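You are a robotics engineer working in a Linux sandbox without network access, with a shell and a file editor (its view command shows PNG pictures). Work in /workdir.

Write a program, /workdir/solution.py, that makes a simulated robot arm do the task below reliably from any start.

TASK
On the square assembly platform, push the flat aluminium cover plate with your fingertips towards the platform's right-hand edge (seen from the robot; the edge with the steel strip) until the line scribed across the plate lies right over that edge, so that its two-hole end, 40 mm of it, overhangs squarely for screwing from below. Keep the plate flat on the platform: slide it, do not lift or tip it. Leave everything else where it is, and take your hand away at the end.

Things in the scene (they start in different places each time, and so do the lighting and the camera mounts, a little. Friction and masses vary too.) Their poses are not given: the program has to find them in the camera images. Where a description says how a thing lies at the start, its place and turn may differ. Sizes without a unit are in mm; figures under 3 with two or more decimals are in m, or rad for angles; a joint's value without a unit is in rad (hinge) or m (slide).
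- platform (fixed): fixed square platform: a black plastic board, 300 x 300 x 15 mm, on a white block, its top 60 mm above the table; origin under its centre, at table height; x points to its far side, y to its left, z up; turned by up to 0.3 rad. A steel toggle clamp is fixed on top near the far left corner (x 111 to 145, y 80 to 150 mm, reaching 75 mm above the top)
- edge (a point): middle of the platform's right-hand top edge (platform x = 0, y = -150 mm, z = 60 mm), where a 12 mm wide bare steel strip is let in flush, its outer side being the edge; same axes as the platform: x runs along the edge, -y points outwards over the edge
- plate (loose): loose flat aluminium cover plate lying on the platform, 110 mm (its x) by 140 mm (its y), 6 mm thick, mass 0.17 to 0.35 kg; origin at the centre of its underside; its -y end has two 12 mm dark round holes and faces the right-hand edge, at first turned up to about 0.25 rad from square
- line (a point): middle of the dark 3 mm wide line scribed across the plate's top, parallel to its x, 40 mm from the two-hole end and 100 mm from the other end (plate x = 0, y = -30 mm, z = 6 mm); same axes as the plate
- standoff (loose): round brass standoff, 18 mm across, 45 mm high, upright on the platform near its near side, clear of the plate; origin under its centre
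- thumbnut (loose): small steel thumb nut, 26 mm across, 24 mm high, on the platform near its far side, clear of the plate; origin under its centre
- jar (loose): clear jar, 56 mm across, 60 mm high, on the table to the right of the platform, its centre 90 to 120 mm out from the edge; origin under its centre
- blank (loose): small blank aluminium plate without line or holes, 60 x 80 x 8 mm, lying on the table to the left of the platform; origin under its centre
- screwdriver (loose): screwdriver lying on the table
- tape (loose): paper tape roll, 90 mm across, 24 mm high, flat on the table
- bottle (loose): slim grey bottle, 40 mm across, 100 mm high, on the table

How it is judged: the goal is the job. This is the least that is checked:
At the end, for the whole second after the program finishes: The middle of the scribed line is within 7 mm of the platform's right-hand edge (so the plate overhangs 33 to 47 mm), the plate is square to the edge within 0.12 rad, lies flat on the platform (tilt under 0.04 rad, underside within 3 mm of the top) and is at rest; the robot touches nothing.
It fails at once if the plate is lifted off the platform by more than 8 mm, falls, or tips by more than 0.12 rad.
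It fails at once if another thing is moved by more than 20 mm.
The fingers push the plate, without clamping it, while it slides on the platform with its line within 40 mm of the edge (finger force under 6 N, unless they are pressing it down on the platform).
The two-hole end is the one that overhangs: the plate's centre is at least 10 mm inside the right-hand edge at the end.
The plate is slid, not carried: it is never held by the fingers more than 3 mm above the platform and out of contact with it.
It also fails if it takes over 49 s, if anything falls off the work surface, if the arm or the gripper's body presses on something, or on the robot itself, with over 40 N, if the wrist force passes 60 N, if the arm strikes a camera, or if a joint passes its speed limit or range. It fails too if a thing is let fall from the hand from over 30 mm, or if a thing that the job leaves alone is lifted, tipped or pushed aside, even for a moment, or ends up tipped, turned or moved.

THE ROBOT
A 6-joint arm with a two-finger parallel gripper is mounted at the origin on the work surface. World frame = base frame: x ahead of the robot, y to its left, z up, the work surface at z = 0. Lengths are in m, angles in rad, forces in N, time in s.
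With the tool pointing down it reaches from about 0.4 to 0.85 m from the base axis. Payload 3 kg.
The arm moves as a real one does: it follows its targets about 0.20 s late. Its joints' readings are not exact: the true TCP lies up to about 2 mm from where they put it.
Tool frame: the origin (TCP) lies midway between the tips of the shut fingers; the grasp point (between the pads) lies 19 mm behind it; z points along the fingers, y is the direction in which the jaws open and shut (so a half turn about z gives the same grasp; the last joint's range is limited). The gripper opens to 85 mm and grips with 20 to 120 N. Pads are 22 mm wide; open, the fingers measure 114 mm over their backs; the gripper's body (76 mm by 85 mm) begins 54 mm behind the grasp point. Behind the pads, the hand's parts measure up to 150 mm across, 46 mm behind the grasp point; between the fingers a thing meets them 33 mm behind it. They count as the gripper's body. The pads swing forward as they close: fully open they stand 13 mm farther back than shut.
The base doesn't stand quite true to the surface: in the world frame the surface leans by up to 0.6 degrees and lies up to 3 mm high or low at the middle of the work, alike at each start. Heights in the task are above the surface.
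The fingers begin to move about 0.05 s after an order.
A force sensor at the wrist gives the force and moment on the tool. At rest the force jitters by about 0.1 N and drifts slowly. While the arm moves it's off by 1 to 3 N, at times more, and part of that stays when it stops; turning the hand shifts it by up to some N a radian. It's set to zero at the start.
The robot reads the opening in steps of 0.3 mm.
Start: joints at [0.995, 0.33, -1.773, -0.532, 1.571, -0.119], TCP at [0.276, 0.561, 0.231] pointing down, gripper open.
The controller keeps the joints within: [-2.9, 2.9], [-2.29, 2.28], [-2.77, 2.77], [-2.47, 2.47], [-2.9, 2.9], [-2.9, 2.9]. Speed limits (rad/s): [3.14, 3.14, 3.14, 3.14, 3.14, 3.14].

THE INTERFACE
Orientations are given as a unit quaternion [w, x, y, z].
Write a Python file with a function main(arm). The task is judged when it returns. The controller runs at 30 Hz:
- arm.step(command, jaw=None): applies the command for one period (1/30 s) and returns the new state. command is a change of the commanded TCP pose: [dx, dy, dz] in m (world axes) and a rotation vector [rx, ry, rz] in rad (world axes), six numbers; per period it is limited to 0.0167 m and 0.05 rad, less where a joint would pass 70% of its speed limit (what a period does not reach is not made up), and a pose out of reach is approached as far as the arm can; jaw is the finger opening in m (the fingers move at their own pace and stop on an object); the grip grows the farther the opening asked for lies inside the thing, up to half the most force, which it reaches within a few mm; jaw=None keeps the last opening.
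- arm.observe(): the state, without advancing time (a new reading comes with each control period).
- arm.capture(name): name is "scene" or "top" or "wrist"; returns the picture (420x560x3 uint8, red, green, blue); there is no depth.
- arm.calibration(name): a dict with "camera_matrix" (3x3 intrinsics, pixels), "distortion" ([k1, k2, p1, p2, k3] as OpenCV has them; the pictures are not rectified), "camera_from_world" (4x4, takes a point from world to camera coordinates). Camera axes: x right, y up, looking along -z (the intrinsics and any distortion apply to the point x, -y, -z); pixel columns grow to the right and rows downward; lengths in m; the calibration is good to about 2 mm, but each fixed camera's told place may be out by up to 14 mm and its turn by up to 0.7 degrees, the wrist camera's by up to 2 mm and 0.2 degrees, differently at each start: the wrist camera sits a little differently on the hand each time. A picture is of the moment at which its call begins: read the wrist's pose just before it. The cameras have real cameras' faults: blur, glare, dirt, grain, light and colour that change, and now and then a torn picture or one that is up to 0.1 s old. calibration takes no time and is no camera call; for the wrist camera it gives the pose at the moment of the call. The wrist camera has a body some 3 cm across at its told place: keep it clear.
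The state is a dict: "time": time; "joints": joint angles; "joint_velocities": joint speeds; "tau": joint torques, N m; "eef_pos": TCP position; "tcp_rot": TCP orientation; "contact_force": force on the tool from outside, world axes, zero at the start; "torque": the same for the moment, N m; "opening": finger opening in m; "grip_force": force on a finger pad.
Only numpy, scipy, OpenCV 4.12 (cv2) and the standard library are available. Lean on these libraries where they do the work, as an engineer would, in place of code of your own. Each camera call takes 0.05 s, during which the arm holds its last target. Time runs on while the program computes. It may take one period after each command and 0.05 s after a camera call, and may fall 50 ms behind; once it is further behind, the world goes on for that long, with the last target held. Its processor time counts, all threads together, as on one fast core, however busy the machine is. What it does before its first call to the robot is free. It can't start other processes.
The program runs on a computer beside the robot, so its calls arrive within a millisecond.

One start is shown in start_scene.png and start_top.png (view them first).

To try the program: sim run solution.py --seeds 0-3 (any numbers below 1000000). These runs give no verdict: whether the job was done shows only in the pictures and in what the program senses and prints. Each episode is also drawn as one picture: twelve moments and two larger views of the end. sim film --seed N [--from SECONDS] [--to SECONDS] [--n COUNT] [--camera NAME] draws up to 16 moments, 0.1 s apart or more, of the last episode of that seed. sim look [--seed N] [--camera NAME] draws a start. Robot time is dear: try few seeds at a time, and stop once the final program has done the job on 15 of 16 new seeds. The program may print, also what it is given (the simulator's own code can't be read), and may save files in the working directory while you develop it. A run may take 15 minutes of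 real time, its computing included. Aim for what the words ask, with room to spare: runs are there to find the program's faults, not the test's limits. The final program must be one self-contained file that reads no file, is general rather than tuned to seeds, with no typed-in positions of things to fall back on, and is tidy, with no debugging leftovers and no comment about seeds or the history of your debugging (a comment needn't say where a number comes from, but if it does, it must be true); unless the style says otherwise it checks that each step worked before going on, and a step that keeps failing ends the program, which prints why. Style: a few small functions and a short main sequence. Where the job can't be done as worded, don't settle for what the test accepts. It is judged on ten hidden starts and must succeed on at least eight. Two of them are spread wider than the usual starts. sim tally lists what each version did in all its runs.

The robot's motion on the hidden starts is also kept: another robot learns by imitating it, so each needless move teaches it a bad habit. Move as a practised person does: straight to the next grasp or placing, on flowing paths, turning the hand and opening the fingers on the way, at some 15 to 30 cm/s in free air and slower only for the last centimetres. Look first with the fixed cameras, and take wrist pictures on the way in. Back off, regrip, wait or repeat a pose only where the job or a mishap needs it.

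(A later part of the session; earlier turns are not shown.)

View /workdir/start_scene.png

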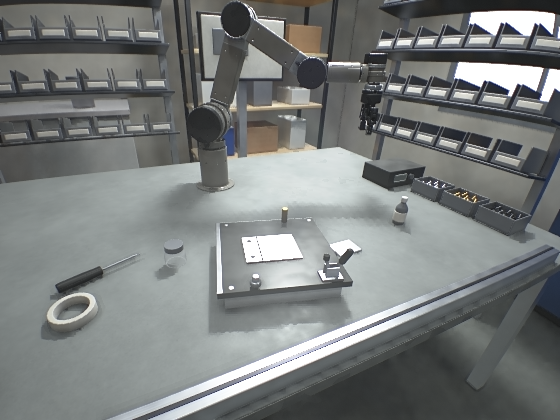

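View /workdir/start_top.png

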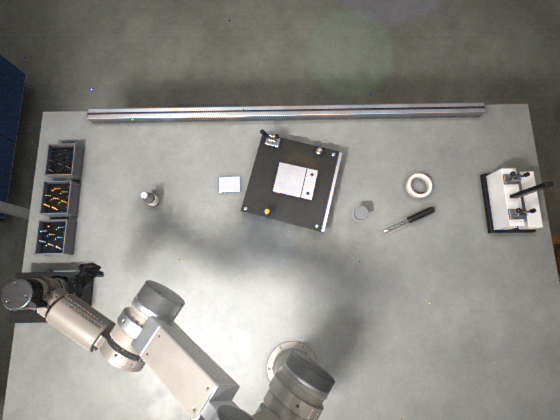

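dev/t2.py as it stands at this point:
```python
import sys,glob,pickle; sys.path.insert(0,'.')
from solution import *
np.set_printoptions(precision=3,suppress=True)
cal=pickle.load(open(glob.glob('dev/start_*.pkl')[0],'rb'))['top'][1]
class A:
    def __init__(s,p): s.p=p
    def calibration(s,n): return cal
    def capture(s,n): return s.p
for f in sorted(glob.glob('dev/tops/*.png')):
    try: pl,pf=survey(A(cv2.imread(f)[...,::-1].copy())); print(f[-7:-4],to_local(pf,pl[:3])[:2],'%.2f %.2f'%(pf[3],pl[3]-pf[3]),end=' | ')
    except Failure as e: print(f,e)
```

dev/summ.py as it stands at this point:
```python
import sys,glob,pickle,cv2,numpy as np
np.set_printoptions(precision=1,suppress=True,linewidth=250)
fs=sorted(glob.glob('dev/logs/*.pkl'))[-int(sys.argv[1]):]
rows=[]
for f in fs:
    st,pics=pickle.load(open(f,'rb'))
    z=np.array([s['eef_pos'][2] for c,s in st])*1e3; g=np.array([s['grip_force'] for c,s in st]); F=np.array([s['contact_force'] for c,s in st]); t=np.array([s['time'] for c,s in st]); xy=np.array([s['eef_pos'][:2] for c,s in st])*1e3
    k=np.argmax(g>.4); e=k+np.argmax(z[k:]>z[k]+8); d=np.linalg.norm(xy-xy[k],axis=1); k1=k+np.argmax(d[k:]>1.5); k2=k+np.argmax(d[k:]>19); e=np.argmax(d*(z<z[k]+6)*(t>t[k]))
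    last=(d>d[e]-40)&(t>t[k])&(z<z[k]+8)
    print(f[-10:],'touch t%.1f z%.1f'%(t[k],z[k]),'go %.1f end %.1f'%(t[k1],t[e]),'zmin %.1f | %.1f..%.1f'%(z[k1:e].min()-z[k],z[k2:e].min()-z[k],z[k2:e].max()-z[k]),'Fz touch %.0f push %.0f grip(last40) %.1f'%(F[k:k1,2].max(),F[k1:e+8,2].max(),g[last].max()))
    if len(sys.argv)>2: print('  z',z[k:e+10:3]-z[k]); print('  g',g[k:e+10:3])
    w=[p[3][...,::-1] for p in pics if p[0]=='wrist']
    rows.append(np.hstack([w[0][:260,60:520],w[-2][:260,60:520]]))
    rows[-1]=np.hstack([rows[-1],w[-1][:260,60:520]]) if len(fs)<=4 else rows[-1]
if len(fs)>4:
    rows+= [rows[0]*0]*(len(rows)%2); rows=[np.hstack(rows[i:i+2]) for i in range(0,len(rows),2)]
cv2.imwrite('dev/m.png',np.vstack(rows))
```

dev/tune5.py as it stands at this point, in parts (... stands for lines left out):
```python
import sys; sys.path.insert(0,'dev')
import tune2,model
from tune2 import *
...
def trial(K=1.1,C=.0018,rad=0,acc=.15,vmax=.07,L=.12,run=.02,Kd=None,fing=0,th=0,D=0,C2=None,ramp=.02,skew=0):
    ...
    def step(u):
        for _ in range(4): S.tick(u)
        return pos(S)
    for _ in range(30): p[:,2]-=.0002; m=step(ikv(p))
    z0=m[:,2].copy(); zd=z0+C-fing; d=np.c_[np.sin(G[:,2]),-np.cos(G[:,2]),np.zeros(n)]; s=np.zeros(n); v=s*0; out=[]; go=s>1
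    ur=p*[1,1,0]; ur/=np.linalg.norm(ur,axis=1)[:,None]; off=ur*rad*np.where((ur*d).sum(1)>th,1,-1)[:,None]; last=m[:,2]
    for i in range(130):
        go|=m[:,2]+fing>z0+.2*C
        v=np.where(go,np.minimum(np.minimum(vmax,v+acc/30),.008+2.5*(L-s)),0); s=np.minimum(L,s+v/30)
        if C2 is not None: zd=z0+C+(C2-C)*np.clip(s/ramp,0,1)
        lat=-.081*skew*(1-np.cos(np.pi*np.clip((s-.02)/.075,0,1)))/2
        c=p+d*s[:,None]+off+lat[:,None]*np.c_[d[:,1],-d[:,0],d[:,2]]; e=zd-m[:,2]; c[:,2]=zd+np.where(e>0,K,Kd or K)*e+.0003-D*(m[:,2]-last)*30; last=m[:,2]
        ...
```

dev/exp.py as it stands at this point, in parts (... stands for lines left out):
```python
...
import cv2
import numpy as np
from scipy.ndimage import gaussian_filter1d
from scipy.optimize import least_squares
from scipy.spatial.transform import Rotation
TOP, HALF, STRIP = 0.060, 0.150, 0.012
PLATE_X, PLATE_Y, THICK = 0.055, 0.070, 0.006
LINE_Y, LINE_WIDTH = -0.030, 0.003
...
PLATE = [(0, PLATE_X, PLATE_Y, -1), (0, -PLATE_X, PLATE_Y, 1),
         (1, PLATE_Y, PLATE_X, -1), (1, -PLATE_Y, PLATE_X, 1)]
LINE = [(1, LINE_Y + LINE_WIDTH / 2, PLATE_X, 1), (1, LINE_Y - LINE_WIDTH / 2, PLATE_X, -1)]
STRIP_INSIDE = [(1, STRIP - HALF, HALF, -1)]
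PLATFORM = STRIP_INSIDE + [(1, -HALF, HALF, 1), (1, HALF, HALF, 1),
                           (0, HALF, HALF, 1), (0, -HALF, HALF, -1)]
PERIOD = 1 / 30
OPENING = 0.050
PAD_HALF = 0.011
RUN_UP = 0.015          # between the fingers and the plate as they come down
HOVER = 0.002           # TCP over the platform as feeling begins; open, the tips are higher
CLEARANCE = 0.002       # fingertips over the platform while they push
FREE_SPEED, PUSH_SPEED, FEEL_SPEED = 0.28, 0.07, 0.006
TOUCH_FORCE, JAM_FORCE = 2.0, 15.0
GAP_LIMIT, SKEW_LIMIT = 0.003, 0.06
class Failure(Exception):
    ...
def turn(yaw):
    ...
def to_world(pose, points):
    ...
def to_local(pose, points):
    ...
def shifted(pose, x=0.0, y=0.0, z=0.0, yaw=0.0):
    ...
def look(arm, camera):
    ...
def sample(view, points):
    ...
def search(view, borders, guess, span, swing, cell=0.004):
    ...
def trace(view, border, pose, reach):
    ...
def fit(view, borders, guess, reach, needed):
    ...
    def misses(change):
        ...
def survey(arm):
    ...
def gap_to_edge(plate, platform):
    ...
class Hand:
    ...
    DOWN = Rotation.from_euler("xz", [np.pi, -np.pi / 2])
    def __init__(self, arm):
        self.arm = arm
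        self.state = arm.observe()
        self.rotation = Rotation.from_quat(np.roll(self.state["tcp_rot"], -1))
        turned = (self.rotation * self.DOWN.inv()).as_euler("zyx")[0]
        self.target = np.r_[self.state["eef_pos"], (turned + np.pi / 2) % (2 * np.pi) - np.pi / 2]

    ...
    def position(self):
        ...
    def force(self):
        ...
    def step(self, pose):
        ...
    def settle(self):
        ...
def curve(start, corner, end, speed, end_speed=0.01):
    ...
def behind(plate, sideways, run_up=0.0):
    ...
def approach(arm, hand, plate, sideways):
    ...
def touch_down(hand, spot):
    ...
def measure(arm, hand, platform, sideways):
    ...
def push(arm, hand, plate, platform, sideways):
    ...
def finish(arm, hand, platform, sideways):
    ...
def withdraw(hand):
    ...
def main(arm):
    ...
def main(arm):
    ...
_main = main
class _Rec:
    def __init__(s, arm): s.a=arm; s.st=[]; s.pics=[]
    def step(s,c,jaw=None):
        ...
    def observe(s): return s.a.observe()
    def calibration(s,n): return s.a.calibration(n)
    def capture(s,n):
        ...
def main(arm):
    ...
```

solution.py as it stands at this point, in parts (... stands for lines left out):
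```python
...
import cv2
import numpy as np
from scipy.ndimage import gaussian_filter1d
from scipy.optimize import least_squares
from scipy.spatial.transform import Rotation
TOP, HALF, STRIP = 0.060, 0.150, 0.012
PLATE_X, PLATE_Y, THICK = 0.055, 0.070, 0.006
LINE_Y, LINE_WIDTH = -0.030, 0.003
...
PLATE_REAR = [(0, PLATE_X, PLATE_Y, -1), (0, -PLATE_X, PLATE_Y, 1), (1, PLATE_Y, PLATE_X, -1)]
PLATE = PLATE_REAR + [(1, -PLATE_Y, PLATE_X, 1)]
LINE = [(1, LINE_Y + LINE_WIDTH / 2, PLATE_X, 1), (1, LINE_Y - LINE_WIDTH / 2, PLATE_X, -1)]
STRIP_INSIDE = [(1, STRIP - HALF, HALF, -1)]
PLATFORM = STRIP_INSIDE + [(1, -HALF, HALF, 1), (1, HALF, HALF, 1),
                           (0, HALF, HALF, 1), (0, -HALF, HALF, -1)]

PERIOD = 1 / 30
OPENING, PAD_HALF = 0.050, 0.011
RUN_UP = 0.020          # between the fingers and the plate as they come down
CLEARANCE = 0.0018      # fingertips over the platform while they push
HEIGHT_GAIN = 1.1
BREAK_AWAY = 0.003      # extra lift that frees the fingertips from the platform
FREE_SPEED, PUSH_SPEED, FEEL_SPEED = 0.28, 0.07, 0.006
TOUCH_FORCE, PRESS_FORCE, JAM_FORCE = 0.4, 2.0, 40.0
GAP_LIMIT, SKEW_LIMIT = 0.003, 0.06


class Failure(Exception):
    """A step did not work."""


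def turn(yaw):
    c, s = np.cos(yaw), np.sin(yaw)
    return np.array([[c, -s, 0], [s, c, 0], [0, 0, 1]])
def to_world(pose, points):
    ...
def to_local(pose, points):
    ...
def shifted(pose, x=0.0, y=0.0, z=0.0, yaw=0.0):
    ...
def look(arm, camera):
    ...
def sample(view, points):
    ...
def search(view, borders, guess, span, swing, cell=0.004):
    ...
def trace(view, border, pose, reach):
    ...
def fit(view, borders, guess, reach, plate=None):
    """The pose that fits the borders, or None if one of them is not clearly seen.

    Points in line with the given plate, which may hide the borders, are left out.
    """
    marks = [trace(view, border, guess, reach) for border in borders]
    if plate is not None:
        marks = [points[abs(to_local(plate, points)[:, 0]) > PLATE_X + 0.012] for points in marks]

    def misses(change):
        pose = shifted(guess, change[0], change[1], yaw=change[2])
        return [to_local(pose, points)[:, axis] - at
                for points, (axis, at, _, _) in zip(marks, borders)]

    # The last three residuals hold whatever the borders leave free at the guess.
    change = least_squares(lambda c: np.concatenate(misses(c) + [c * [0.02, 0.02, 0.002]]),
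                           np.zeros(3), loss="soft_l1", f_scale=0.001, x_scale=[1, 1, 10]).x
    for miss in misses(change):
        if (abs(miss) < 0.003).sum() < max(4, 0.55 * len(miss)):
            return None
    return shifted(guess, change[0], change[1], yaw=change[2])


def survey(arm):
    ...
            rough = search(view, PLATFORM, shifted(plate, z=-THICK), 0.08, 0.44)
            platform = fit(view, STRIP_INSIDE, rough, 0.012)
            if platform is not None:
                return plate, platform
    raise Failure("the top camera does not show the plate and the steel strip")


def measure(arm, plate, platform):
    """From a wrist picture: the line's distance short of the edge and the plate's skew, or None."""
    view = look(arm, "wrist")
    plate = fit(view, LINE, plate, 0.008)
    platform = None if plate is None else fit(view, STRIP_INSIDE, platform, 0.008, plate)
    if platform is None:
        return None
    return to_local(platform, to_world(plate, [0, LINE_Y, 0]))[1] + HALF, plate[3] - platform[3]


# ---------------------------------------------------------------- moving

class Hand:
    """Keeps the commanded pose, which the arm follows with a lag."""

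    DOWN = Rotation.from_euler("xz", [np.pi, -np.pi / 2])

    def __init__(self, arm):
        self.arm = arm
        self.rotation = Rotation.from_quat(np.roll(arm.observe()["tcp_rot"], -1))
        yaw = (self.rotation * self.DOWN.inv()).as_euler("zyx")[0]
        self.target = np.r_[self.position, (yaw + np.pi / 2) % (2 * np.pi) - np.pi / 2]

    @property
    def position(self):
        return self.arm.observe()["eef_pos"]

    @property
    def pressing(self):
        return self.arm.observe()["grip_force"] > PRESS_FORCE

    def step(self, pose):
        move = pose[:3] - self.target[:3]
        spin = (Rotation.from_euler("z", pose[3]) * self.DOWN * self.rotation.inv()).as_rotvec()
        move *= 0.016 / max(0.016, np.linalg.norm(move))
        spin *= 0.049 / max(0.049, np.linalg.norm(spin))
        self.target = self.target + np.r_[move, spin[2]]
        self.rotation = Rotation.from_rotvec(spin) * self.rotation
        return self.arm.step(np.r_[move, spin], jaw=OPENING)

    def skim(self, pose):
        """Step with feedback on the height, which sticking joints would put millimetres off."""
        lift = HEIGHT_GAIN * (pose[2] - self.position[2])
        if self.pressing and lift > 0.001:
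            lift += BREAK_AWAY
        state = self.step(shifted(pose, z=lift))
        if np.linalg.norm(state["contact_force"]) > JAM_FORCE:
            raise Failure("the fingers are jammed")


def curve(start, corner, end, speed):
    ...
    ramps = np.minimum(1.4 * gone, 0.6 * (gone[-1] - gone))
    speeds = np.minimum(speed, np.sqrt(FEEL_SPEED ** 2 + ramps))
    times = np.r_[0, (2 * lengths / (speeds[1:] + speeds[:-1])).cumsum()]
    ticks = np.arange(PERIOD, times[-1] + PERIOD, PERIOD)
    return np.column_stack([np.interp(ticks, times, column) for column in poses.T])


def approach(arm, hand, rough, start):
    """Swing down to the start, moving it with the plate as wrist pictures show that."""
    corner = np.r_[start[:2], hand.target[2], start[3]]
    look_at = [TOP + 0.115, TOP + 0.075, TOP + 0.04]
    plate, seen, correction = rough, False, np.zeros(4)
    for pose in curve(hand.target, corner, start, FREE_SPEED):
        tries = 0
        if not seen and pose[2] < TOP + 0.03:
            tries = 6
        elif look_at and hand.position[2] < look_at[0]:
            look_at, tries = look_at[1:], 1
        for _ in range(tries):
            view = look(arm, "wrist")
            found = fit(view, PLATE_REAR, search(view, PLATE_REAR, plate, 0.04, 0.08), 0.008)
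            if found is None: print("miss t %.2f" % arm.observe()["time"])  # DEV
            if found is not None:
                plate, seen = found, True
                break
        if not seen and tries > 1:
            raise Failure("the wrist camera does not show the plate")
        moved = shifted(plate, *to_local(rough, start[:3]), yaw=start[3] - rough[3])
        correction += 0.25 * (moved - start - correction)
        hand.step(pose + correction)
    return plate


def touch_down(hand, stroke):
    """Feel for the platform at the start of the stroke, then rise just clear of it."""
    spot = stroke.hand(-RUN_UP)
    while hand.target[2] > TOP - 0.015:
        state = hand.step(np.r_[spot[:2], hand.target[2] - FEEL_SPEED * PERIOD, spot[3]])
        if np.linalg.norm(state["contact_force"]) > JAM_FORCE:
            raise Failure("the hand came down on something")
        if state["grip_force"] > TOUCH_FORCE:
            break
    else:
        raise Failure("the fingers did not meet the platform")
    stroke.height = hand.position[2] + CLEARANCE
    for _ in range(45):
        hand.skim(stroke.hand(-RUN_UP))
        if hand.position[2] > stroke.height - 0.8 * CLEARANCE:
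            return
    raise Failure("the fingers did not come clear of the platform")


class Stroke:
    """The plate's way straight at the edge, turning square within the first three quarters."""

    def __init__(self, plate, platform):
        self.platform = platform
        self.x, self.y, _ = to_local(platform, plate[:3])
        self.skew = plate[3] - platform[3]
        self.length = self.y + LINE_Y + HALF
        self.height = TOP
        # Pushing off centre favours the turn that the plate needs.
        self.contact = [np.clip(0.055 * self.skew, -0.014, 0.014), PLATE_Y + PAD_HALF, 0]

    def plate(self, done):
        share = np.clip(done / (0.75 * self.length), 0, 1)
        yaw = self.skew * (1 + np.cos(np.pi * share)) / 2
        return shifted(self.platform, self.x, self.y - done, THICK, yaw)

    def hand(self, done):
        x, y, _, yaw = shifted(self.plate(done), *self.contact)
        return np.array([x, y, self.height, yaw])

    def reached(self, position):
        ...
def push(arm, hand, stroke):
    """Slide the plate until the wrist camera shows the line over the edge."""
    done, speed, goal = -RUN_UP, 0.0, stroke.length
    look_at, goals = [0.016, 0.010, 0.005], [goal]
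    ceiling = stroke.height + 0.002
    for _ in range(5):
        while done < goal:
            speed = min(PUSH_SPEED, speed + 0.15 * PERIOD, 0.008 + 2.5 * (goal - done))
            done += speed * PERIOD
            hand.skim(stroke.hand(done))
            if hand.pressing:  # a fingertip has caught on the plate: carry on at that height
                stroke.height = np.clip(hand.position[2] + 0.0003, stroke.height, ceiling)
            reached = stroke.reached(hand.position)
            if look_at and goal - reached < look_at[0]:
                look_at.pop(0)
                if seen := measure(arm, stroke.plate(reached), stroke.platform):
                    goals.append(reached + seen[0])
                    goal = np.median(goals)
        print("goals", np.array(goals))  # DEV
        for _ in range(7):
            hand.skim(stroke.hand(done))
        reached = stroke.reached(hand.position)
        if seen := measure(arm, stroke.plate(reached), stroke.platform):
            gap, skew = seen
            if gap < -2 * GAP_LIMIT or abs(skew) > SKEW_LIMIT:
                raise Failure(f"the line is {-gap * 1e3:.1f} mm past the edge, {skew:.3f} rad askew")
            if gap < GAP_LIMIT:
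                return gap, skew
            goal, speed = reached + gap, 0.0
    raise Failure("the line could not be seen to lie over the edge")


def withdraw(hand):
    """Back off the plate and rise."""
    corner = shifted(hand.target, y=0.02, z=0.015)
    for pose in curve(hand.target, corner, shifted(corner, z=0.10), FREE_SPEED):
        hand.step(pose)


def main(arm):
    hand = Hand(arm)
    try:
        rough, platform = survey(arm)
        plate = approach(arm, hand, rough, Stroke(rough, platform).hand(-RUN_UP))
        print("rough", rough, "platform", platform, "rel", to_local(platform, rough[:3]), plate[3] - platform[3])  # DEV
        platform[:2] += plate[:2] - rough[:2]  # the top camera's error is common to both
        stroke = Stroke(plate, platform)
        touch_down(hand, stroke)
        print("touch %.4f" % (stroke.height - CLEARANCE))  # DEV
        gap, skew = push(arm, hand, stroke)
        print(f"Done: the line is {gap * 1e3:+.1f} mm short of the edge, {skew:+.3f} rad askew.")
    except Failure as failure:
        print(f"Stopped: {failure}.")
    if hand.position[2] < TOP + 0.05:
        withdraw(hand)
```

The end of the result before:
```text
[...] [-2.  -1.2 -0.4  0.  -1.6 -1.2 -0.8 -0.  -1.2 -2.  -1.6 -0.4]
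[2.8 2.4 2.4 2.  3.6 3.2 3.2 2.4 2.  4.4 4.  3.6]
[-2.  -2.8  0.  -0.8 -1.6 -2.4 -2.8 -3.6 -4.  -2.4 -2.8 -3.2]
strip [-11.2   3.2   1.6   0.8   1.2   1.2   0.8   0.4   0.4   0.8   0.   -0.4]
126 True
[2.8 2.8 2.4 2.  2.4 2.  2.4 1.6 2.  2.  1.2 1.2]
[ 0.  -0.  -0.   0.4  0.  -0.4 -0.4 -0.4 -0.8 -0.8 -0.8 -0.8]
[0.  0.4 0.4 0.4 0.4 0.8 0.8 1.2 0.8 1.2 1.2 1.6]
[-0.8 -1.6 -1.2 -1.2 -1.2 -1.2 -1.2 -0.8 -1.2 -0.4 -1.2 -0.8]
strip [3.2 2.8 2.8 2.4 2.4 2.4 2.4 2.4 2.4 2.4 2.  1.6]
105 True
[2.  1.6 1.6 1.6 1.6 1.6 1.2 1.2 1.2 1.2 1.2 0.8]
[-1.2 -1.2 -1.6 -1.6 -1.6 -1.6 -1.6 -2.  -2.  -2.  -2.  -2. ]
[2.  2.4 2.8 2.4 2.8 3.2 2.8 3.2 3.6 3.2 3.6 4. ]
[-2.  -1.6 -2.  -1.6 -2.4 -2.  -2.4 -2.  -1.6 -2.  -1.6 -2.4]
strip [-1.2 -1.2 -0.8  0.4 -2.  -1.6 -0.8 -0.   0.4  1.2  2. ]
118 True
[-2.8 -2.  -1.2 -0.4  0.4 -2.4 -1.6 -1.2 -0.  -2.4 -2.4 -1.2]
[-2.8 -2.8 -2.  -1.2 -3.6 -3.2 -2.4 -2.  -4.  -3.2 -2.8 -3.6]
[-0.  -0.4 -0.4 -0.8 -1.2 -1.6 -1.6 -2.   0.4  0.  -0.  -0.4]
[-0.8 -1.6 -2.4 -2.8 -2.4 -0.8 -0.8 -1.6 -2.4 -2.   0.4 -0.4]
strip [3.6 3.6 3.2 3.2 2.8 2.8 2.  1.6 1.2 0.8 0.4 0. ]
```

```bash
cd /workdir; python - <<'E'
s=open('dev/tune5.py').read()
s=s.replace("lat=-.081*skew*(1-np.cos(np.pi*np.clip((s-.02)/.075,0,1)))/2","lat=-.081*skew*s/.1").replace("p+d*s[:,None]+off+lat","p+d*s[:,None]+off+lat")
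s=s[:s.index("for kw in")]+'''
for kw in [{},dict(C=.0015),dict(C2=.0014),dict(C2=.0012),dict(C2=.0013,ramp=.03),dict(C2=.0013,ramp=.03,vmax=.055),dict(C2=.0013,ramp=.03,acc=.1)]:
    print(kw)
    for sk in (-.24,0,.24): print('    ',sk,trial(skew=sk,**kw))
'''
open('dev/tune5.py','w').write(s)
E
python dev/tune5.py
```

```text
{}
     -0.24 min 0.4 0.6 max 4.6  brush 0.00/0.00 ledge 0.24
     0 min 0.5 0.6 max 4.6  brush 0.00/0.00 ledge 0.45
     0.24 min 0.5 0.5 max 4.6  brush 0.00/0.00 ledge 0.55
{'C': 0.0015}
     -0.24 min 0.1 0.7 max 4.4  brush 0.00/0.00 ledge 0.21
     0 min 0.2 0.2 max 4.4  brush 0.00/0.00 ledge 0.38
     0.24 min 0.3 0.3 max 4.3  brush 0.00/0.00 ledge 0.50
{'C2': 0.0014}
     -0.24 min 0.2 0.4 max 3.7  brush 0.00/0.00 ledge 0.05
     0 min 0.2 0.2 max 3.6  brush 0.00/0.01 ledge 0.10
     0.24 min 0.3 0.4 max 4.7  brush 0.00/0.00 ledge 0.15
{'C2': 0.0012}
     -0.24 min 0.0 0.0 max 3.5  brush 0.00/0.02 ledge 0.02
     0 min -0.1 -0.1 max 3.4  brush 0.02/0.03 ledge 0.05
     0.24 min 0.1 0.1 max 3.6  brush 0.00/0.03 ledge 0.08
{'C2': 0.0013, 'ramp': 0.03}
     -0.24 min 0.3 0.4 max 3.6  brush 0.00/0.00 ledge 0.05
     0 min 0.2 0.2 max 3.7  brush 0.00/0.00 ledge 0.09
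     0.24 min 0.3 0.3 max 4.2  brush 0.00/0.00 ledge 0.17
{'C2': 0.0013, 'ramp': 0.03, 'vmax': 0.055}
     -0.24 min 0.3 0.3 max 3.6  brush 0.00/0.00 ledge 0.04
     0 min 0.3 0.3 max 3.6  brush 0.00/0.00 ledge 0.08
     0.24 min 0.2 0.2 max 4.1  brush 0.00/0.00 ledge 0.17
{'C2': 0.0013, 'ramp': 0.03, 'acc': 0.1}
     -0.24 min 0.5 0.5 max 3.6  brush 0.00/0.00 ledge 0.04
     0 min 0.2 0.2 max 3.6  brush 0.00/0.01 ledge 0.07
     0.24 min -0.0 -0.0 max 4.3  brush 0.02/0.02 ledge 0.15
```

```bash
cd /workdir; python - <<'E'
s=open('solution.py').read()
s=s.replace("CLEARANCE = 0.0018      # fingertips over the platform while they push\n","CLEARANCE = (0.0018, 0.0013)  # fingertips over the platform, before and after the run-up\n")
s=s.replace('''            if hand.pressing:  # a fingertip has caught on the plate: carry on at that height
                stroke.height = np.clip(hand.position[2] + 0.0003, stroke.height, ceiling)
''','').replace("    ceiling = stroke.height + 0.002\n","")
s=s.replace('''    @property
    def pressing(self):
        return self.arm.observe()["grip_force"] > PRESS_FORCE

''','').replace("if self.pressing and lift > 0.001:",'if lift > 0.001 and self.arm.observe()["grip_force"] > PRESS_FORCE:')
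s=s.replace("stroke.height = hand.position[2] + CLEARANCE","stroke.floor = hand.position[2]").replace("> stroke.height - 0.8 * CLEARANCE","> stroke.floor + 0.2 * CLEARANCE[0]").replace("(stroke.height - CLEARANCE)","stroke.floor")
s=s.replace("turning square within the first three quarters","turning square at a steady rate")
s=s.replace("        self.height = TOP\n","        self.floor = TOP - 0.002  # TCP height at which the open fingers touch; felt later\n")
s=s.replace('''        share = np.clip(done / (0.75 * self.length), 0, 1)
        yaw = self.skew * (1 + np.cos(np.pi * share)) / 2
''','''        yaw = self.skew * max(0, 1 - done / self.length)
''')
s=s.replace("return np.array([x, y, self.height, yaw])","return np.array([x, y, self.floor + np.interp(done, [-RUN_UP, 0], CLEARANCE), yaw])")
s=s.replace("f_scale=0.001,","f_scale=reach / 5,").replace("(abs(miss) < 0.003)","(abs(miss) < 0.4 * reach)")
s=s.replace("STRIP_INSIDE, platform, 0.008, plate","STRIP_INSIDE, platform, 0.009, plate")
s=s.replace('''    corner = shifted(hand.target, y=0.02, z=0.015)
    for pose in curve(hand.target, corner,''','''    start = np.r_[hand.target[:2], hand.position[2] + 0.002, hand.target[3]]
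    corner = shifted(start, y=0.02, z=0.015)
    for pose in curve(start, corner,''')
open('solution.py','w').write(s)
E
python dev/t2.py | tr '|' '\n' | grep -c "\["; cat solution.py dev/wrap.py > dev/run.py;  sim run dev/run.py --seeds 1,108,115,119,125,135 | grep -v "drawn\|pkl\|printed"; python dev/summ.py 6 v
```

View /workdir/dev/m.png

```text
40
seed 1: ran (9.14 s, 0.11 s of it while the program computed)
  peaks (forces smoothed over 0.04 s; joint_speed as a share of its limit): {'wrist_N': 19.75, 'joint_speed': 0.27}
    rough [0.5381 0.0009 0.066  0.2226] platform [0.5438 0.0262 0.06   0.2685] rel [-0.0121 -0.0229  0.006 ] -0.048746229998377105
    touch 0.0584
    goals [0.0971 0.0945 0.0946 0.0945]
    Done: the line is +0.2 mm short of the edge, +0.005 rad askew.
seed 108: ran (9.5 s, 0.1 s of it while the program computed)
  peaks (forces smoothed over 0.04 s; joint_speed as a share of its limit): {'wrist_N': 13.95, 'joint_speed': 0.23}
    rough [ 0.6728 -0.0277  0.066   0.1071] platform [ 0.6411  0.0194  0.06   -0.0894] rel [ 0.0358 -0.0441  0.006 ] 0.19148245773588693
    touch 0.0575
    goals [0.0759 0.0763 0.0765 0.0766]
    Done: the line is +0.7 mm short of the edge, +0.002 rad askew.
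seed 115: ran (8.91 s, 0.11 s of it while the program computed)
  peaks (forces smoothed over 0.04 s; joint_speed as a share of its limit): {'wrist_N': 14.64, 'joint_speed': 0.27}
    rough [ 0.5234 -0.0163  0.066   0.1467] platform [0.5355 0.0276 0.06   0.1905] rel [-0.0202 -0.0409  0.006 ] -0.049501455710299735
    touch 0.0585
    goals [0.0791 0.0773 0.0774 0.0774]
    Done: the line is +0.2 mm short of the edge, +0.001 rad askew.
seed 119: ran (9.6 s, 0.1 s of it while the program computed)
  peaks (forces smoothed over 0.04 s; joint_speed as a share of its limit): {'wrist_N': 14.49, 'joint_speed': 0.34}
    rough [ 0.6093  0.061   0.066  -0.4608] platform [ 0.616   0.1094  0.06   -0.2144] rel [ 0.0037 -0.0487  0.006 ] -0.24620870550556653
    touch 0.0575
    goals [0.0713 0.0746 0.0747 0.0749]
    Done: the line is +0.4 mm short of the edge, -0.002 rad askew.
seed 125: ran (9.6 s, 0.07 s of it while the program computed)
  peaks (forces smoothed over 0.04 s; joint_speed as a share of its limit): {'wrist_N': 15.58, 'joint_speed': 0.33}
    rough [ 0.5002  0.1516  0.066  -0.0049] platform [ 0.5155  0.1466  0.06   -0.1905] rel [-0.016  0.002  0.006] 0.18207907575341864
    touch 0.0581
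    goals [0.122  0.1215 0.1215 0.1215]
    Done: the line is +0.2 mm short of the edge, +0.008 rad askew.
seed 135: ran (9.09 s, 0.19 s of it while the program computed)
  peaks (forces smoothed over 0.04 s; joint_speed as a share of its limit): {'wrist_N': 17.61, 'joint_speed': 0.31}
    rough [ 0.4861 -0.0239  0.066   0.2987] platform [0.4862 0.0166 0.06   0.2973] rel [-0.0119 -0.0387  0.006 ] -0.006318487238698323
    touch 0.0589
    goals [0.0813 0.0832 0.0832 0.0832]
    Done: the line is +0.2 mm short of the edge, +0.008 rad askew.
6 run
361009.pkl touch t3.8 z58.5 go 4.3 end 6.5 zmin 0.9 | 0.9..2.6 Fz touch 13 push 1 grip(last40) 0.3
  z [ 0.  -0.   1.5  2.   2.   2.   2.   2.   2.   2.6  1.7  0.9  0.9  1.   1.8  2.3  2.2  1.5  1.4  1.6  1.8  1.5  1.5  1.3  1.3  1.3  0.3  4.1 13.6]
  g [2.4 6.2 0.  0.  0.  0.  0.  0.  0.  0.5 0.3 0.3 0.3 0.1 0.2 0.2 0.3 0.3 0.2 0.2 0.2 0.3 0.2 0.3 0.2 0.2 0.  0.  0. ]
363313.pkl touch t3.8 z58.4 go 4.3 end 6.7 zmin 1.2 | 1.2..2.9 Fz touch 16 push 2 grip(last40) 0.5
  z [ 0.  -0.   1.4  1.8  1.8  1.8  1.8  1.8  1.8  2.9  2.5  1.4  1.2  1.5  1.7  1.7  1.6  1.6  1.6  1.6  1.6  1.6  1.6  1.6  1.6  1.6  1.6  1.6  1.   1.9 10.6]
  g [4.9 8.3 0.  0.  0.  0.  0.  0.  0.  0.6 0.2 0.6 0.4 0.3 0.3 0.4 0.5 0.5 0.5 0.5 0.5 0.5 0.5 0.5 0.5 0.5 0.5 0.5 0.  0.  0. ]
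363741.pkl touch t4.3 z57.5 go 4.8 end 7.2 zmin 0.2 | 1.1..1.6 Fz touch 11 push 1 grip(last40) 0.3
  z [ 0.  -0.   0.5  1.2  1.9  1.2  0.2  1.3  1.9  1.5  1.1  1.2  1.3  1.3  1.4  1.4  1.4  1.4  1.5  1.5  1.6  1.6  1.6  1.6  1.6  1.6  1.6  2.   5.1  7.3]
  g [2.8 5.6 0.  0.  0.  0.  1.  0.  0.  0.  0.3 0.2 0.2 0.2 0.3 0.3 0.3 0.2 0.2 0.2 0.2 0.2 0.2 0.2 0.2 0.2 0.2 0.  0.  0. ]
364158.pkl touch t4.3 z57.5 go 5.0 end 7.1 zmin 1.5 | 1.5..2.4 Fz touch 11 push 2 grip(last40) 0.3
  z [ 0.  -0.   0.4  1.4  1.7  1.8  1.7  1.8  1.8  1.7  1.7  1.8  1.7  2.3  2.3  1.8  1.9  2.   1.7  1.5  1.6  1.6  1.6  1.6  1.6  1.6  1.6  0.9  1.5 10.7]
  g [2.9 5.3 0.  0.  0.  0.  0.  0.  0.  0.  0.1 0.3 0.2 0.2 0.3 0.3 0.2 0.3 0.3 0.3 0.2 0.2 0.2 0.2 0.2 0.2 0.2 0.  0.  0. ]
375695.pkl touch t3.8 z58.1 go 4.2 end 7.2 zmin 0.1 | 1.4..1.6 Fz touch 13 push 2 grip(last40) 0.5
  z [ 0.  -0.   1.1  2.1  2.   0.6  0.4  1.7  1.9  1.5  1.4  1.5  1.6  1.6  1.6  1.6  1.6  1.6  1.6  1.6  1.6  1.6  1.6  1.6  1.6  1.6  1.6  1.6  1.6  1.6  1.6  1.6  1.6  4.2  6.  13.1]
  g [3.4 6.4 0.  0.  0.  0.  0.  0.  0.  0.  0.3 0.3 0.3 0.3 0.3 0.4 0.4 0.4 0.5 0.5 0.5 0.5 0.5 0.5 0.5 0.5 0.5 0.5 0.5 0.5 0.5 0.5 0.4 0.  0.  0. ]
376861.pkl touch t3.8 z58.9 go 4.4 end 6.7 zmin 0.5 | 0.9..3.1 Fz touch 15 push 6 grip(last40) 0.3
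  z [ 0.  -0.   1.8  2.3  2.3  2.3  2.2  0.8  1.1  2.7  2.7  1.5  1.   1.   1.3  1.9  2.3  1.7  1.4  1.5  1.6  1.6  1.6  1.6  1.6  1.6  1.6  1.3  0.9  7.3]
  g [3.5 7.5 0.  0.  0.  0.  0.  0.  0.  0.  1.3 0.  0.  0.2 0.2 0.2 0.3 0.3 0.3 0.2 0.2 0.3 0.3 0.3 0.3 0.3 0.3 0.  0.  0. ]
```

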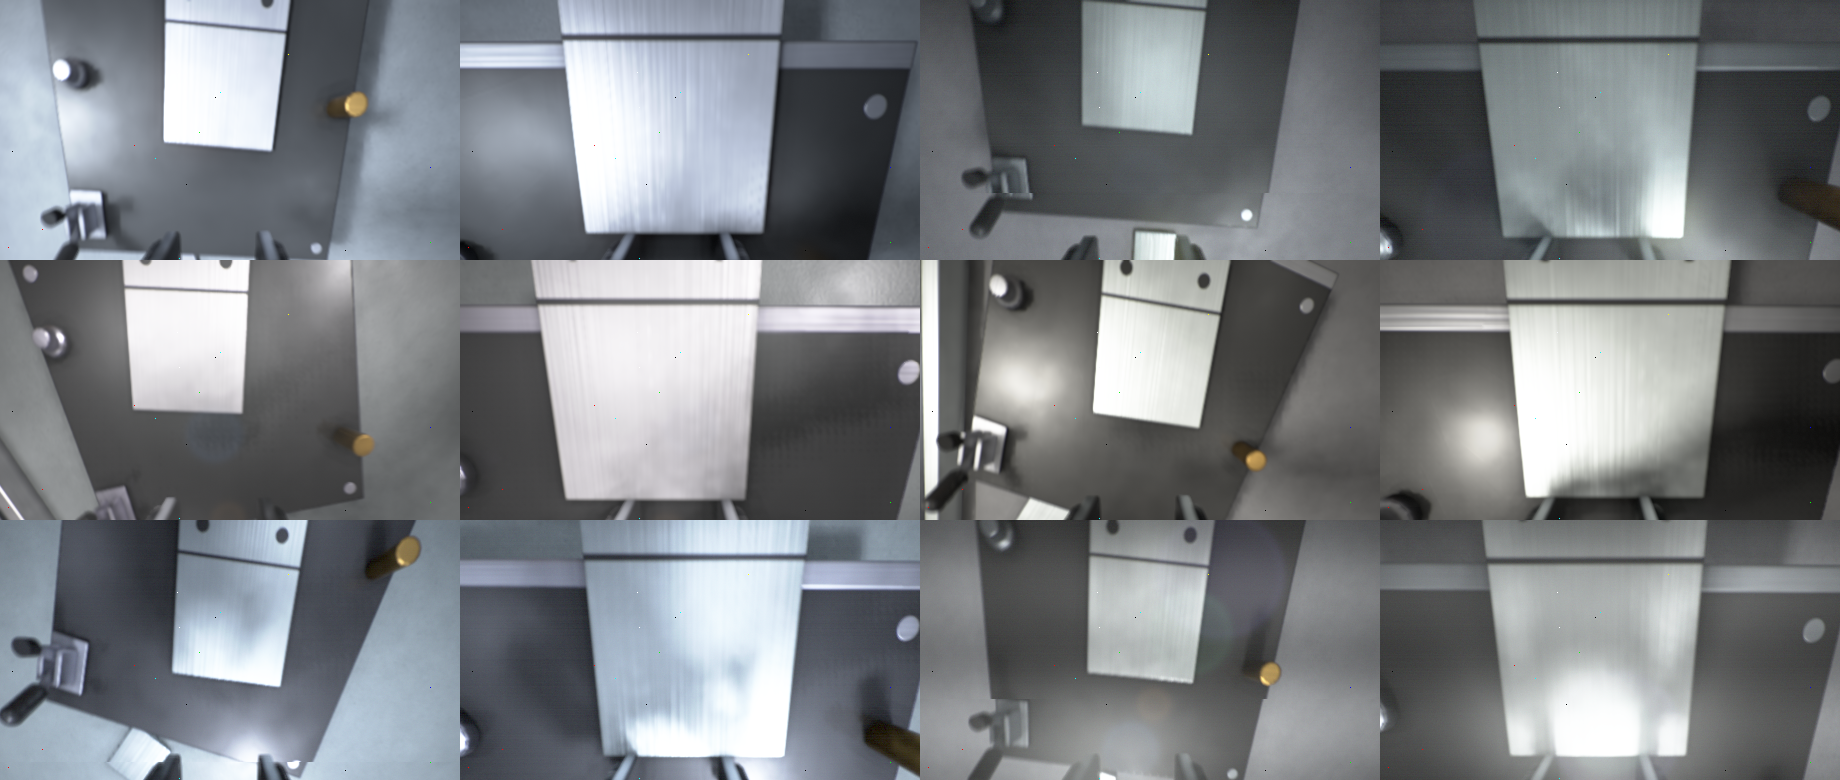

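```bash
cd /workdir; python - <<'E'
s=open('solution.py').read()
s=''.join(l for l in s.splitlines(True) if '# DEV' not in l)
a=s.index("PERIOD = "); b=s.index("class Failure")
s=s[:a]+'''PERIOD = 1 / 30
OPENING, PAD_HALF = 0.050, 0.011
RUN_UP = 0.020                # between the fingers and the plate as they come down
CLEARANCE = (0.0018, 0.0013)  # fingertips over the platform, before and after the run-up
HEIGHT_GAIN = 1.1
BREAK_AWAY = 0.003            # extra lift that frees the fingertips from the platform
FREE_SPEED, PUSH_SPEED, FEEL_SPEED = 0.28, 0.07, 0.006
TOUCH_FORCE, PRESS_FORCE, JAM_FORCE = 0.4, 2.0, 40.0
GAP_LIMIT, SKEW_LIMIT = 0.003, 0.06


'''+s[b:]
a=s.index("class Stroke"); b=s.index("def push"); stroke=s[a:b]
a=s.index("def approach"); b=s.index("def withdraw")
s=s[:a]+stroke+'''# ---------------------------------------------------------------- the job

def approach(arm, hand, rough, start):
    """Swing down to the start, which moves with the plate as wrist pictures show it."""
    corner = np.r_[start[:2], hand.target[2], start[3]]
    look_at = [TOP + 0.115, TOP + 0.075, TOP + 0.04]
    plate, sightings, correction = rough, [], np.zeros(4)
    for pose in curve(hand.target, corner, start, FREE_SPEED):
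        last_chance = not sightings and pose[2] < TOP + 0.03
        if last_chance or (look_at and hand.position[2] < look_at[0]):
            look_at = look_at[1:]
            found = sight(arm, plate, tries=6 if last_chance else 1)
            if found is not None:
                sightings.append(found)
                plate = np.median(sightings, axis=0)
            elif last_chance:
                raise Failure("the wrist camera does not show the plate")
        moved = shifted(plate, *to_local(rough, start[:3]), yaw=start[3] - rough[3])
        correction += 0.25 * (moved - start - correction)
        hand.step(pose + correction)
    return plate


def touch_down(hand, stroke):
    """Feel for the platform at the start of the stroke, then rise just clear of it."""
    spot = stroke.hand(-RUN_UP)
    while hand.state["grip_force"] < TOUCH_FORCE:
        if hand.target[2] < TOP - 0.015 or hand.jammed:
            raise Failure("the fingertips did not meet the platform")
        hand.step(np.r_[spot[:2], hand.target[2] - FEEL_SPEED * PERIOD, spot[3]])
    stroke.floor = hand.position[2]
    for _ in range(45):
        hand.skim(stroke.hand(-RUN_UP))
        if hand.position[2] > stroke.floor + 0.2 * CLEARANCE[0]:
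            return
    raise Failure("the fingertips did not come clear of the platform")


def slide(arm, hand, stroke, done, goal):
    """Push on to the goal, which wrist pictures correct as the edge comes into view."""
    speed, goals = 0.0, [goal]
    look_at = [left for left in (0.016, 0.010, 0.005) if left < goal - done]
    while done < goal:
        speed = min(PUSH_SPEED, speed + 0.15 * PERIOD, 0.008 + 2.5 * (goal - done))
        done += speed * PERIOD
        hand.skim(stroke.hand(done))
        reached = stroke.reached(hand.position)
        if look_at and goal - reached < look_at[0]:
            look_at.pop(0)
            if seen := measure(arm, stroke.plate(reached), stroke.platform):
                goals.append(reached + seen[0])
                goal = np.median(goals)
    return done


def push(arm, hand, stroke):
    """Slide the plate and check it as it comes to rest; push on if it is short."""
    done = slide(arm, hand, stroke, -RUN_UP, stroke.length)
    for _ in range(5):
        for _ in range(7):
            hand.skim(stroke.hand(done))
        if seen := measure(arm, stroke.plate(done), stroke.platform):
            gap, skew = seen
            if gap < -2 * GAP_LIMIT or abs(skew) > SKEW_LIMIT:
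                raise Failure(f"the line is {-gap * 1e3:+.1f} mm past the edge, "
                              f"{skew:+.3f} rad askew")
            if gap < GAP_LIMIT:
                return gap, skew
            done = slide(arm, hand, stroke, done, stroke.reached(hand.position) + gap)
    raise Failure("the line could not be seen to lie over the edge")


'''+s[b:]
s=s.replace('''def measure(''','''def sight(arm, guess, tries):
    """The plate's pose from the wrist camera, or None. Its front end may be out of view."""
    for _ in range(tries):
        view = look(arm, "wrist")
        plate = fit(view, PLATE_REAR, search(view, PLATE_REAR, guess, 0.04, 0.08), 0.008)
        if plate is not None:
            return plate
    return None


def measure(''')
s=s.replace('''    @property
    def position(self):
        return self.arm.observe()["eef_pos"]
''','''    @property
    def state(self):
        return self.arm.observe()

    @property
    def position(self):
        return self.state["eef_pos"]

    @property
    def jammed(self):
        return np.linalg.norm(self.state["contact_force"]) > JAM_FORCE
''')
s=s.replace('np.roll(arm.observe()["tcp_rot"]','np.roll(self.state["tcp_rot"]').replace('self.arm.observe()["grip_force"]','self.state["grip_force"]').replace("        return self.arm.step(","        self.arm.step(")
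s=s.replace('''        state = self.step(shifted(pose, z=lift))
        if np.linalg.norm(state["contact_force"]) > JAM_FORCE:''','''        self.step(shifted(pose, z=lift))
        if self.jammed:''')
s=s.replace('''the line is {gap * 1e3:+.1f} mm short of the edge, {skew:+.3f} rad askew.")''','''the line is {-gap * 1e3:+.1f} mm past the edge, {skew:+.3f} rad askew.")''')
open('solution.py','w').write(s)
E
cat solution.py; awk 'length>100' solution.py; sim run solution.py --seeds 2000-2007
```

```text
"""Slide the cover plate with two fingertips until its line lies over the platform's edge.

The top camera finds the plate and the edge; the wrist camera corrects both on the way.
The fingers come down behind the plate, feel for the platform and push just above it.
Being apart, they bear on the plate at two points, so it turns square with the hand.

A pose is [x, y, z, yaw]. A hand at yaw 0 points down, with its camera towards -y.
"""
import cv2
import numpy as np
from scipy.ndimage import gaussian_filter1d
from scipy.optimize import least_squares
from scipy.spatial.transform import Rotation

TOP, HALF, STRIP = 0.060, 0.150, 0.012
PLATE_X, PLATE_Y, THICK = 0.055, 0.070, 0.006
LINE_Y, LINE_WIDTH = -0.030, 0.003

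# A border is (the axis it lies across, its place on that axis, half length, brighter side).
PLATE_REAR = [(0, PLATE_X, PLATE_Y, -1), (0, -PLATE_X, PLATE_Y, 1), (1, PLATE_Y, PLATE_X, -1)]
PLATE = PLATE_REAR + [(1, -PLATE_Y, PLATE_X, 1)]
LINE = [(1, LINE_Y + LINE_WIDTH / 2, PLATE_X, 1), (1, LINE_Y - LINE_WIDTH / 2, PLATE_X, -1)]
STRIP_INSIDE = [(1, STRIP - HALF, HALF, -1)]
PLATFORM = STRIP_INSIDE + [(1, -HALF, HALF, 1), (1, HALF, HALF, 1),
                           (0, HALF, HALF, 1), (0, -HALF, HALF, -1)]

PERIOD = 1 / 30
OPENING, PAD_HALF = 0.050, 0.011
RUN_UP = 0.020                # between the fingers and the plate as they come down
CLEARANCE = (0.0018, 0.0013)  # fingertips over the platform, before and after the run-up
HEIGHT_GAIN = 1.1
BREAK_AWAY = 0.003            # extra lift that frees the fingertips from the platform
FREE_SPEED, PUSH_SPEED, FEEL_SPEED = 0.28, 0.07, 0.006
TOUCH_FORCE, PRESS_FORCE, JAM_FORCE = 0.4, 2.0, 40.0
GAP_LIMIT, SKEW_LIMIT = 0.003, 0.06


class Failure(Exception):
    """A step did not work."""


def turn(yaw):
    c, s = np.cos(yaw), np.sin(yaw)
    return np.array([[c, -s, 0], [s, c, 0], [0, 0, 1]])


def to_world(pose, points):
    return np.asarray(points) @ turn(pose[3]).T + pose[:3]


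def to_local(pose, points):
    return (np.asarray(points) - pose[:3]) @ turn(pose[3])


def shifted(pose, x=0.0, y=0.0, z=0.0, yaw=0.0):
    return np.r_[to_world(pose, [x, y, z]), pose[3] + yaw]


# ---------------------------------------------------------------- seeing

def look(arm, camera):
    calibration = arm.calibration(camera)
    grey = cv2.cvtColor(arm.capture(camera), cv2.COLOR_RGB2GRAY).astype(np.float32)
    return cv2.GaussianBlur(grey, (0, 0), 0.7), calibration


def sample(view, points):
    """Brightness at a grid of world points, NaN outside the (distortion-free) picture."""
    grey, calibration = view
    extrinsic, intrinsic = calibration["camera_from_world"], calibration["camera_matrix"]
    rays = (points @ extrinsic[:3, :3].T + extrinsic[:3, 3]) * [1, -1, -1] @ intrinsic.T
    pixels = (rays[..., :2] / rays[..., 2:]).astype(np.float32)
    return cv2.remap(grey, pixels, None, cv2.INTER_LINEAR, borderValue=np.nan)


def search(view, borders, guess, span, swing, cell=0.004):
    """The pose within span and swing of the guess at which the borders stand out most."""
    n = round(span / cell)
    m = n + round(max(border[2] for border in borders) / cell) + 3
    x, y = np.mgrid[-m:m + 1, -m:m + 1] * cell
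    grid = np.dstack([x, y, 0 * x])
    candidates = []
    for yaw in np.arange(-swing, swing + 0.01, 0.04):
        pose = shifted(guess, yaw=yaw)
        slopes = np.nan_to_num(np.gradient(np.log(sample(view, to_world(pose, grid)) + 20)))
        score = 0
        for axis, at, half, side in borders:
            length = 2 * round(half / cell) - 1
            contrast = side * cv2.blur(slopes[axis], (1, length) if axis else (length, 1))
            i, j = m + round(at / cell) * np.eye(2, dtype=int)[axis]
            score = score + np.sqrt(contrast[i - n:i + n + 1, j - n:j + n + 1].clip(0))
        _, peak, _, (j, i) = cv2.minMaxLoc(score)
        candidates.append((peak, shifted(pose, (i - n) * cell, (j - n) * cell)))
    return max(candidates, key=lambda candidate: candidate[0])[1]


def trace(view, border, pose, reach):
    """Up to 12 world points along a border, found within reach of where the pose puts it."""
    axis, at, half, side = border
    local = np.zeros((60, 61, 3))
    local[..., axis] = at + np.linspace(-reach, reach, 61)
    local[..., 1 - axis] = np.linspace(-0.9 * half, 0.9 * half, 60)[:, None]
    profiles = sample(view, to_world(pose, local)).reshape(12, 5, -1).mean(axis=1)
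    slopes = np.nan_to_num(side * gaussian_filter1d(profiles, 1.5, order=1, mode="nearest"))
    points = local.reshape(12, 5, -1, 3).mean(axis=1)[np.arange(12), slopes.argmax(axis=1)]
    return to_world(pose, points[slopes.max(axis=1) > 0.6])


def fit(view, borders, guess, reach, plate=None):
    """The pose that fits the borders, or None if one of them is not clearly seen.

    Points in line with the given plate, which may hide the borders, are left out.
    """
    marks = [trace(view, border, guess, reach) for border in borders]
    if plate is not None:
        marks = [points[abs(to_local(plate, points)[:, 0]) > PLATE_X + 0.012] for points in marks]

    def misses(change):
        pose = shifted(guess, change[0], change[1], yaw=change[2])
        return [to_local(pose, points)[:, axis] - at
                for points, (axis, at, _, _) in zip(marks, borders)]

    # The last three residuals hold whatever the borders leave free at the guess.
    change = least_squares(lambda c: np.concatenate(misses(c) + [c * [0.02, 0.02, 0.002]]),
                           np.zeros(3), loss="soft_l1", f_scale=reach / 5, x_scale=[1, 1, 10]).x
    for miss in misses(change):
        if (abs(miss) < 0.4 * reach).sum() < max(4, 0.55 * len(miss)):
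            return None
    return shifted(guess, change[0], change[1], yaw=change[2])


def survey(arm):
    """The poses of the plate's top and the platform's top, from the top camera."""
    within_reach = np.array([0.62, 0, TOP + THICK, 0])
    for _ in range(4):
        view = look(arm, "top")
        plate = fit(view, PLATE, search(view, PLATE, within_reach, 0.3, 0.76), 0.012)
        if plate is not None:
            rough = search(view, PLATFORM, shifted(plate, z=-THICK), 0.08, 0.44)
            platform = fit(view, STRIP_INSIDE, rough, 0.012)
            if platform is not None:
                return plate, platform
    raise Failure("the top camera does not show the plate and the steel strip")


def sight(arm, guess, tries):
    """The plate's pose from the wrist camera, or None. Its front end may be out of view."""
    for _ in range(tries):
        view = look(arm, "wrist")
        plate = fit(view, PLATE_REAR, search(view, PLATE_REAR, guess, 0.04, 0.08), 0.008)
        if plate is not None:
            return plate
    return None


def measure(arm, plate, platform):
    """From a wrist picture: the line's distance short of the edge and the plate's skew, or None."""
    view = look(arm, "wrist")
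    plate = fit(view, LINE, plate, 0.008)
    platform = None if plate is None else fit(view, STRIP_INSIDE, platform, 0.009, plate)
    if platform is None:
        return None
    return to_local(platform, to_world(plate, [0, LINE_Y, 0]))[1] + HALF, plate[3] - platform[3]


# ---------------------------------------------------------------- moving

class Hand:
    """Keeps the commanded pose, which the arm follows with a lag."""

    DOWN = Rotation.from_euler("xz", [np.pi, -np.pi / 2])

    def __init__(self, arm):
        self.arm = arm
        self.rotation = Rotation.from_quat(np.roll(self.state["tcp_rot"], -1))
        yaw = (self.rotation * self.DOWN.inv()).as_euler("zyx")[0]
        self.target = np.r_[self.position, (yaw + np.pi / 2) % (2 * np.pi) - np.pi / 2]

    @property
    def state(self):
        return self.arm.observe()

    @property
    def position(self):
        return self.state["eef_pos"]

    @property
    def jammed(self):
        return np.linalg.norm(self.state["contact_force"]) > JAM_FORCE

    def step(self, pose):
        move = pose[:3] - self.target[:3]
        spin = (Rotation.from_euler("z", pose[3]) * self.DOWN * self.rotation.inv()).as_rotvec()
        move *= 0.016 / max(0.016, np.linalg.norm(move))
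        spin *= 0.049 / max(0.049, np.linalg.norm(spin))
        self.target = self.target + np.r_[move, spin[2]]
        self.rotation = Rotation.from_rotvec(spin) * self.rotation
        self.arm.step(np.r_[move, spin], jaw=OPENING)

    def skim(self, pose):
        """Step with feedback on the height, which sticking joints would put millimetres off."""
        lift = HEIGHT_GAIN * (pose[2] - self.position[2])
        if lift > 0.001 and self.state["grip_force"] > PRESS_FORCE:
            lift += BREAK_AWAY
        self.step(shifted(pose, z=lift))
        if self.jammed:
            raise Failure("the fingers are jammed")


def curve(start, corner, end, speed):
    """Poses, a period apart, along a rounded corner. Turning 1 rad counts as 0.2 m."""
    t = np.linspace(0, 1, 200)[:, None]
    poses = corner + (1 - t) ** 3 * (start - corner) + t ** 3 * (end - corner)
    steps = np.diff(poses, axis=0)
    lengths = np.maximum(np.linalg.norm(steps[:, :3], axis=1), 0.2 * abs(steps[:, 3]))
    gone = np.r_[0, lengths.cumsum()]
    ramps = np.minimum(1.4 * gone, 0.6 * (gone[-1] - gone))
    speeds = np.minimum(speed, np.sqrt(FEEL_SPEED ** 2 + ramps))
    times = np.r_[0, (2 * lengths / (speeds[1:] + speeds[:-1])).cumsum()]
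    ticks = np.arange(PERIOD, times[-1] + PERIOD, PERIOD)
    return np.column_stack([np.interp(ticks, times, column) for column in poses.T])


class Stroke:
    """The plate's way straight at the edge, turning square at a steady rate."""

    def __init__(self, plate, platform):
        self.platform = platform
        self.x, self.y, _ = to_local(platform, plate[:3])
        self.skew = plate[3] - platform[3]
        self.length = self.y + LINE_Y + HALF
        self.floor = TOP - 0.002  # TCP height at which the open fingers touch; felt later
        # Pushing off centre favours the turn that the plate needs.
        self.contact = [np.clip(0.055 * self.skew, -0.014, 0.014), PLATE_Y + PAD_HALF, 0]

    def plate(self, done):
        yaw = self.skew * max(0, 1 - done / self.length)
        return shifted(self.platform, self.x, self.y - done, THICK, yaw)

    def hand(self, done):
        x, y, _, yaw = shifted(self.plate(done), *self.contact)
        return np.array([x, y, self.floor + np.interp(done, [-RUN_UP, 0], CLEARANCE), yaw])

    def reached(self, position):
        """How far a hand at this position has pushed the squared plate."""
        return self.y + self.contact[1] - to_local(self.platform, position)[1]


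# ---------------------------------------------------------------- the job

def approach(arm, hand, rough, start):
    """Swing down to the start, which moves with the plate as wrist pictures show it."""
    corner = np.r_[start[:2], hand.target[2], start[3]]
    look_at = [TOP + 0.115, TOP + 0.075, TOP + 0.04]
    plate, sightings, correction = rough, [], np.zeros(4)
    for pose in curve(hand.target, corner, start, FREE_SPEED):
        last_chance = not sightings and pose[2] < TOP + 0.03
        if last_chance or (look_at and hand.position[2] < look_at[0]):
            look_at = look_at[1:]
            found = sight(arm, plate, tries=6 if last_chance else 1)
            if found is not None:
                sightings.append(found)
                plate = np.median(sightings, axis=0)
            elif last_chance:
                raise Failure("the wrist camera does not show the plate")
        moved = shifted(plate, *to_local(rough, start[:3]), yaw=start[3] - rough[3])
        correction += 0.25 * (moved - start - correction)
        hand.step(pose + correction)
    return plate


def touch_down(hand, stroke):
    """Feel for the platform at the start of the stroke, then rise just clear of it."""
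    spot = stroke.hand(-RUN_UP)
    while hand.state["grip_force"] < TOUCH_FORCE:
        if hand.target[2] < TOP - 0.015 or hand.jammed:
            raise Failure("the fingertips did not meet the platform")
        hand.step(np.r_[spot[:2], hand.target[2] - FEEL_SPEED * PERIOD, spot[3]])
    stroke.floor = hand.position[2]
    for _ in range(45):
        hand.skim(stroke.hand(-RUN_UP))
        if hand.position[2] > stroke.floor + 0.2 * CLEARANCE[0]:
            return
    raise Failure("the fingertips did not come clear of the platform")


def slide(arm, hand, stroke, done, goal):
    """Push on to the goal, which wrist pictures correct as the edge comes into view."""
    speed, goals = 0.0, [goal]
    look_at = [left for left in (0.016, 0.010, 0.005) if left < goal - done]
    while done < goal:
        speed = min(PUSH_SPEED, speed + 0.15 * PERIOD, 0.008 + 2.5 * (goal - done))
        done += speed * PERIOD
        hand.skim(stroke.hand(done))
        reached = stroke.reached(hand.position)
        if look_at and goal - reached < look_at[0]:
            look_at.pop(0)
            if seen := measure(arm, stroke.plate(reached), stroke.platform):
                goals.append(reached + seen[0])
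                goal = np.median(goals)
    return done


def push(arm, hand, stroke):
    """Slide the plate and check it as it comes to rest; push on if it is short."""
    done = slide(arm, hand, stroke, -RUN_UP, stroke.length)
    for _ in range(5):
        for _ in range(7):
            hand.skim(stroke.hand(done))
        if seen := measure(arm, stroke.plate(done), stroke.platform):
            gap, skew = seen
            if gap < -2 * GAP_LIMIT or abs(skew) > SKEW_LIMIT:
                raise Failure(f"the line is {-gap * 1e3:+.1f} mm past the edge, "
                              f"{skew:+.3f} rad askew")
            if gap < GAP_LIMIT:
                return gap, skew
            done = slide(arm, hand, stroke, done, stroke.reached(hand.position) + gap)
    raise Failure("the line could not be seen to lie over the edge")


def withdraw(hand):
    """Back off the plate and rise."""
    start = np.r_[hand.target[:2], hand.position[2] + 0.002, hand.target[3]]
    corner = shifted(start, y=0.02, z=0.015)
    for pose in curve(start, corner, shifted(corner, z=0.10), FREE_SPEED):
        hand.step(pose)


def main(arm):
    hand = Hand(arm)
    try:
        rough, platform = survey(arm)
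        plate = approach(arm, hand, rough, Stroke(rough, platform).hand(-RUN_UP))
        platform[:2] += plate[:2] - rough[:2]  # the top camera's error is common to both
        stroke = Stroke(plate, platform)
        touch_down(hand, stroke)
        gap, skew = push(arm, hand, stroke)
        print(f"Done: the line is {-gap * 1e3:+.1f} mm past the edge, {skew:+.3f} rad askew.")
    except Failure as failure:
        print(f"Stopped: {failure}.")
    if hand.position[2] < TOP + 0.05:
        withdraw(hand)
seed 2000: ran (9.24 s, 0.14 s of it while the program computed)
  peaks (forces smoothed over 0.04 s; joint_speed as a share of its limit): {'wrist_N': 13.82, 'joint_speed': 0.33}
  printed:
    Done: the line is -0.2 mm past the edge, -0.007 rad askew.
seed 2001: ran (9.53 s, 0.2 s of it while the program computed)
  peaks (forces smoothed over 0.04 s; joint_speed as a share of its limit): {'wrist_N': 11.8, 'joint_speed': 0.19}
  printed:
    Done: the line is -0.0 mm past the edge, +0.015 rad askew.
seed 2002: ran (9.32 s, 0.22 s of it while the program computed)
  peaks (forces smoothed over 0.04 s; joint_speed as a share of its limit): {'wrist_N': 16.13, 'joint_speed': 0.32}
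  printed:
    Done: the line is +0.1 mm past the edge, +0.011 rad askew.
seed 2003: ran (9.29 s, 0.06 s of it while the program computed)
  peaks (forces smoothed over 0.04 s; joint_speed as a share of its limit): {'wrist_N': 12.56, 'joint_speed': 0.23}
  printed:
    Done: the line is -0.5 mm past the edge, +0.010 rad askew.
seed 2004: ran (8.66 s, 0.06 s of it while the program computed)
  peaks (forces smoothed over 0.04 s; joint_speed as a share of its limit): {'wrist_N': 15.53, 'joint_speed': 0.31}
  printed:
    Done: the line is -0.0 mm past the edge, +0.007 rad askew.
seed 2005: ran (9.21 s, 0.11 s of it while the program computed)
  peaks (forces smoothed over 0.04 s; joint_speed as a share of its limit): {'wrist_N': 20.82, 'joint_speed': 0.29}
  printed:
    Done: the line is -0.1 mm past the edge, +0.005 rad askew.
seed 2006: ran (9.92 s, 0.09 s of it while the program computed)
  peaks (forces smoothed over 0.04 s; joint_speed as a share of its limit): {'wrist_N': 13.35, 'joint_speed': 0.32}
  printed:
    Done: the line is -0.1 mm past the edge, -0.000 rad askew.
seed 2007: ran (9.45 s, 0.12 s of it while the program computed)
  peaks (forces smoothed over 0.04 s; joint_speed as a share of its limit): {'wrist_N': 17.61, 'joint_speed': 0.3}
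  printed:
    Done: the line is -0.4 mm past the edge, +0.007 rad askew.
seed 2000 drawn, picture: /workdir/pics/film_31_2000.png
seed 2001 drawn, picture: /workdir/pics/film_31_2001.png
seed 2002 drawn, picture: /workdir/pics/film_31_2002.png
seed 2003 drawn, picture: /workdir/pics/film_31_2003.png
seed 2004 drawn, picture: /workdir/pics/film_31_2004.png
seed 2005 drawn, picture: /workdir/pics/film_31_2005.png
seed 2006 drawn, picture: /workdir/pics/film_31_2006.png
seed 2007 drawn, picture: /workdir/pics/film_31_2007.png
8 run
```

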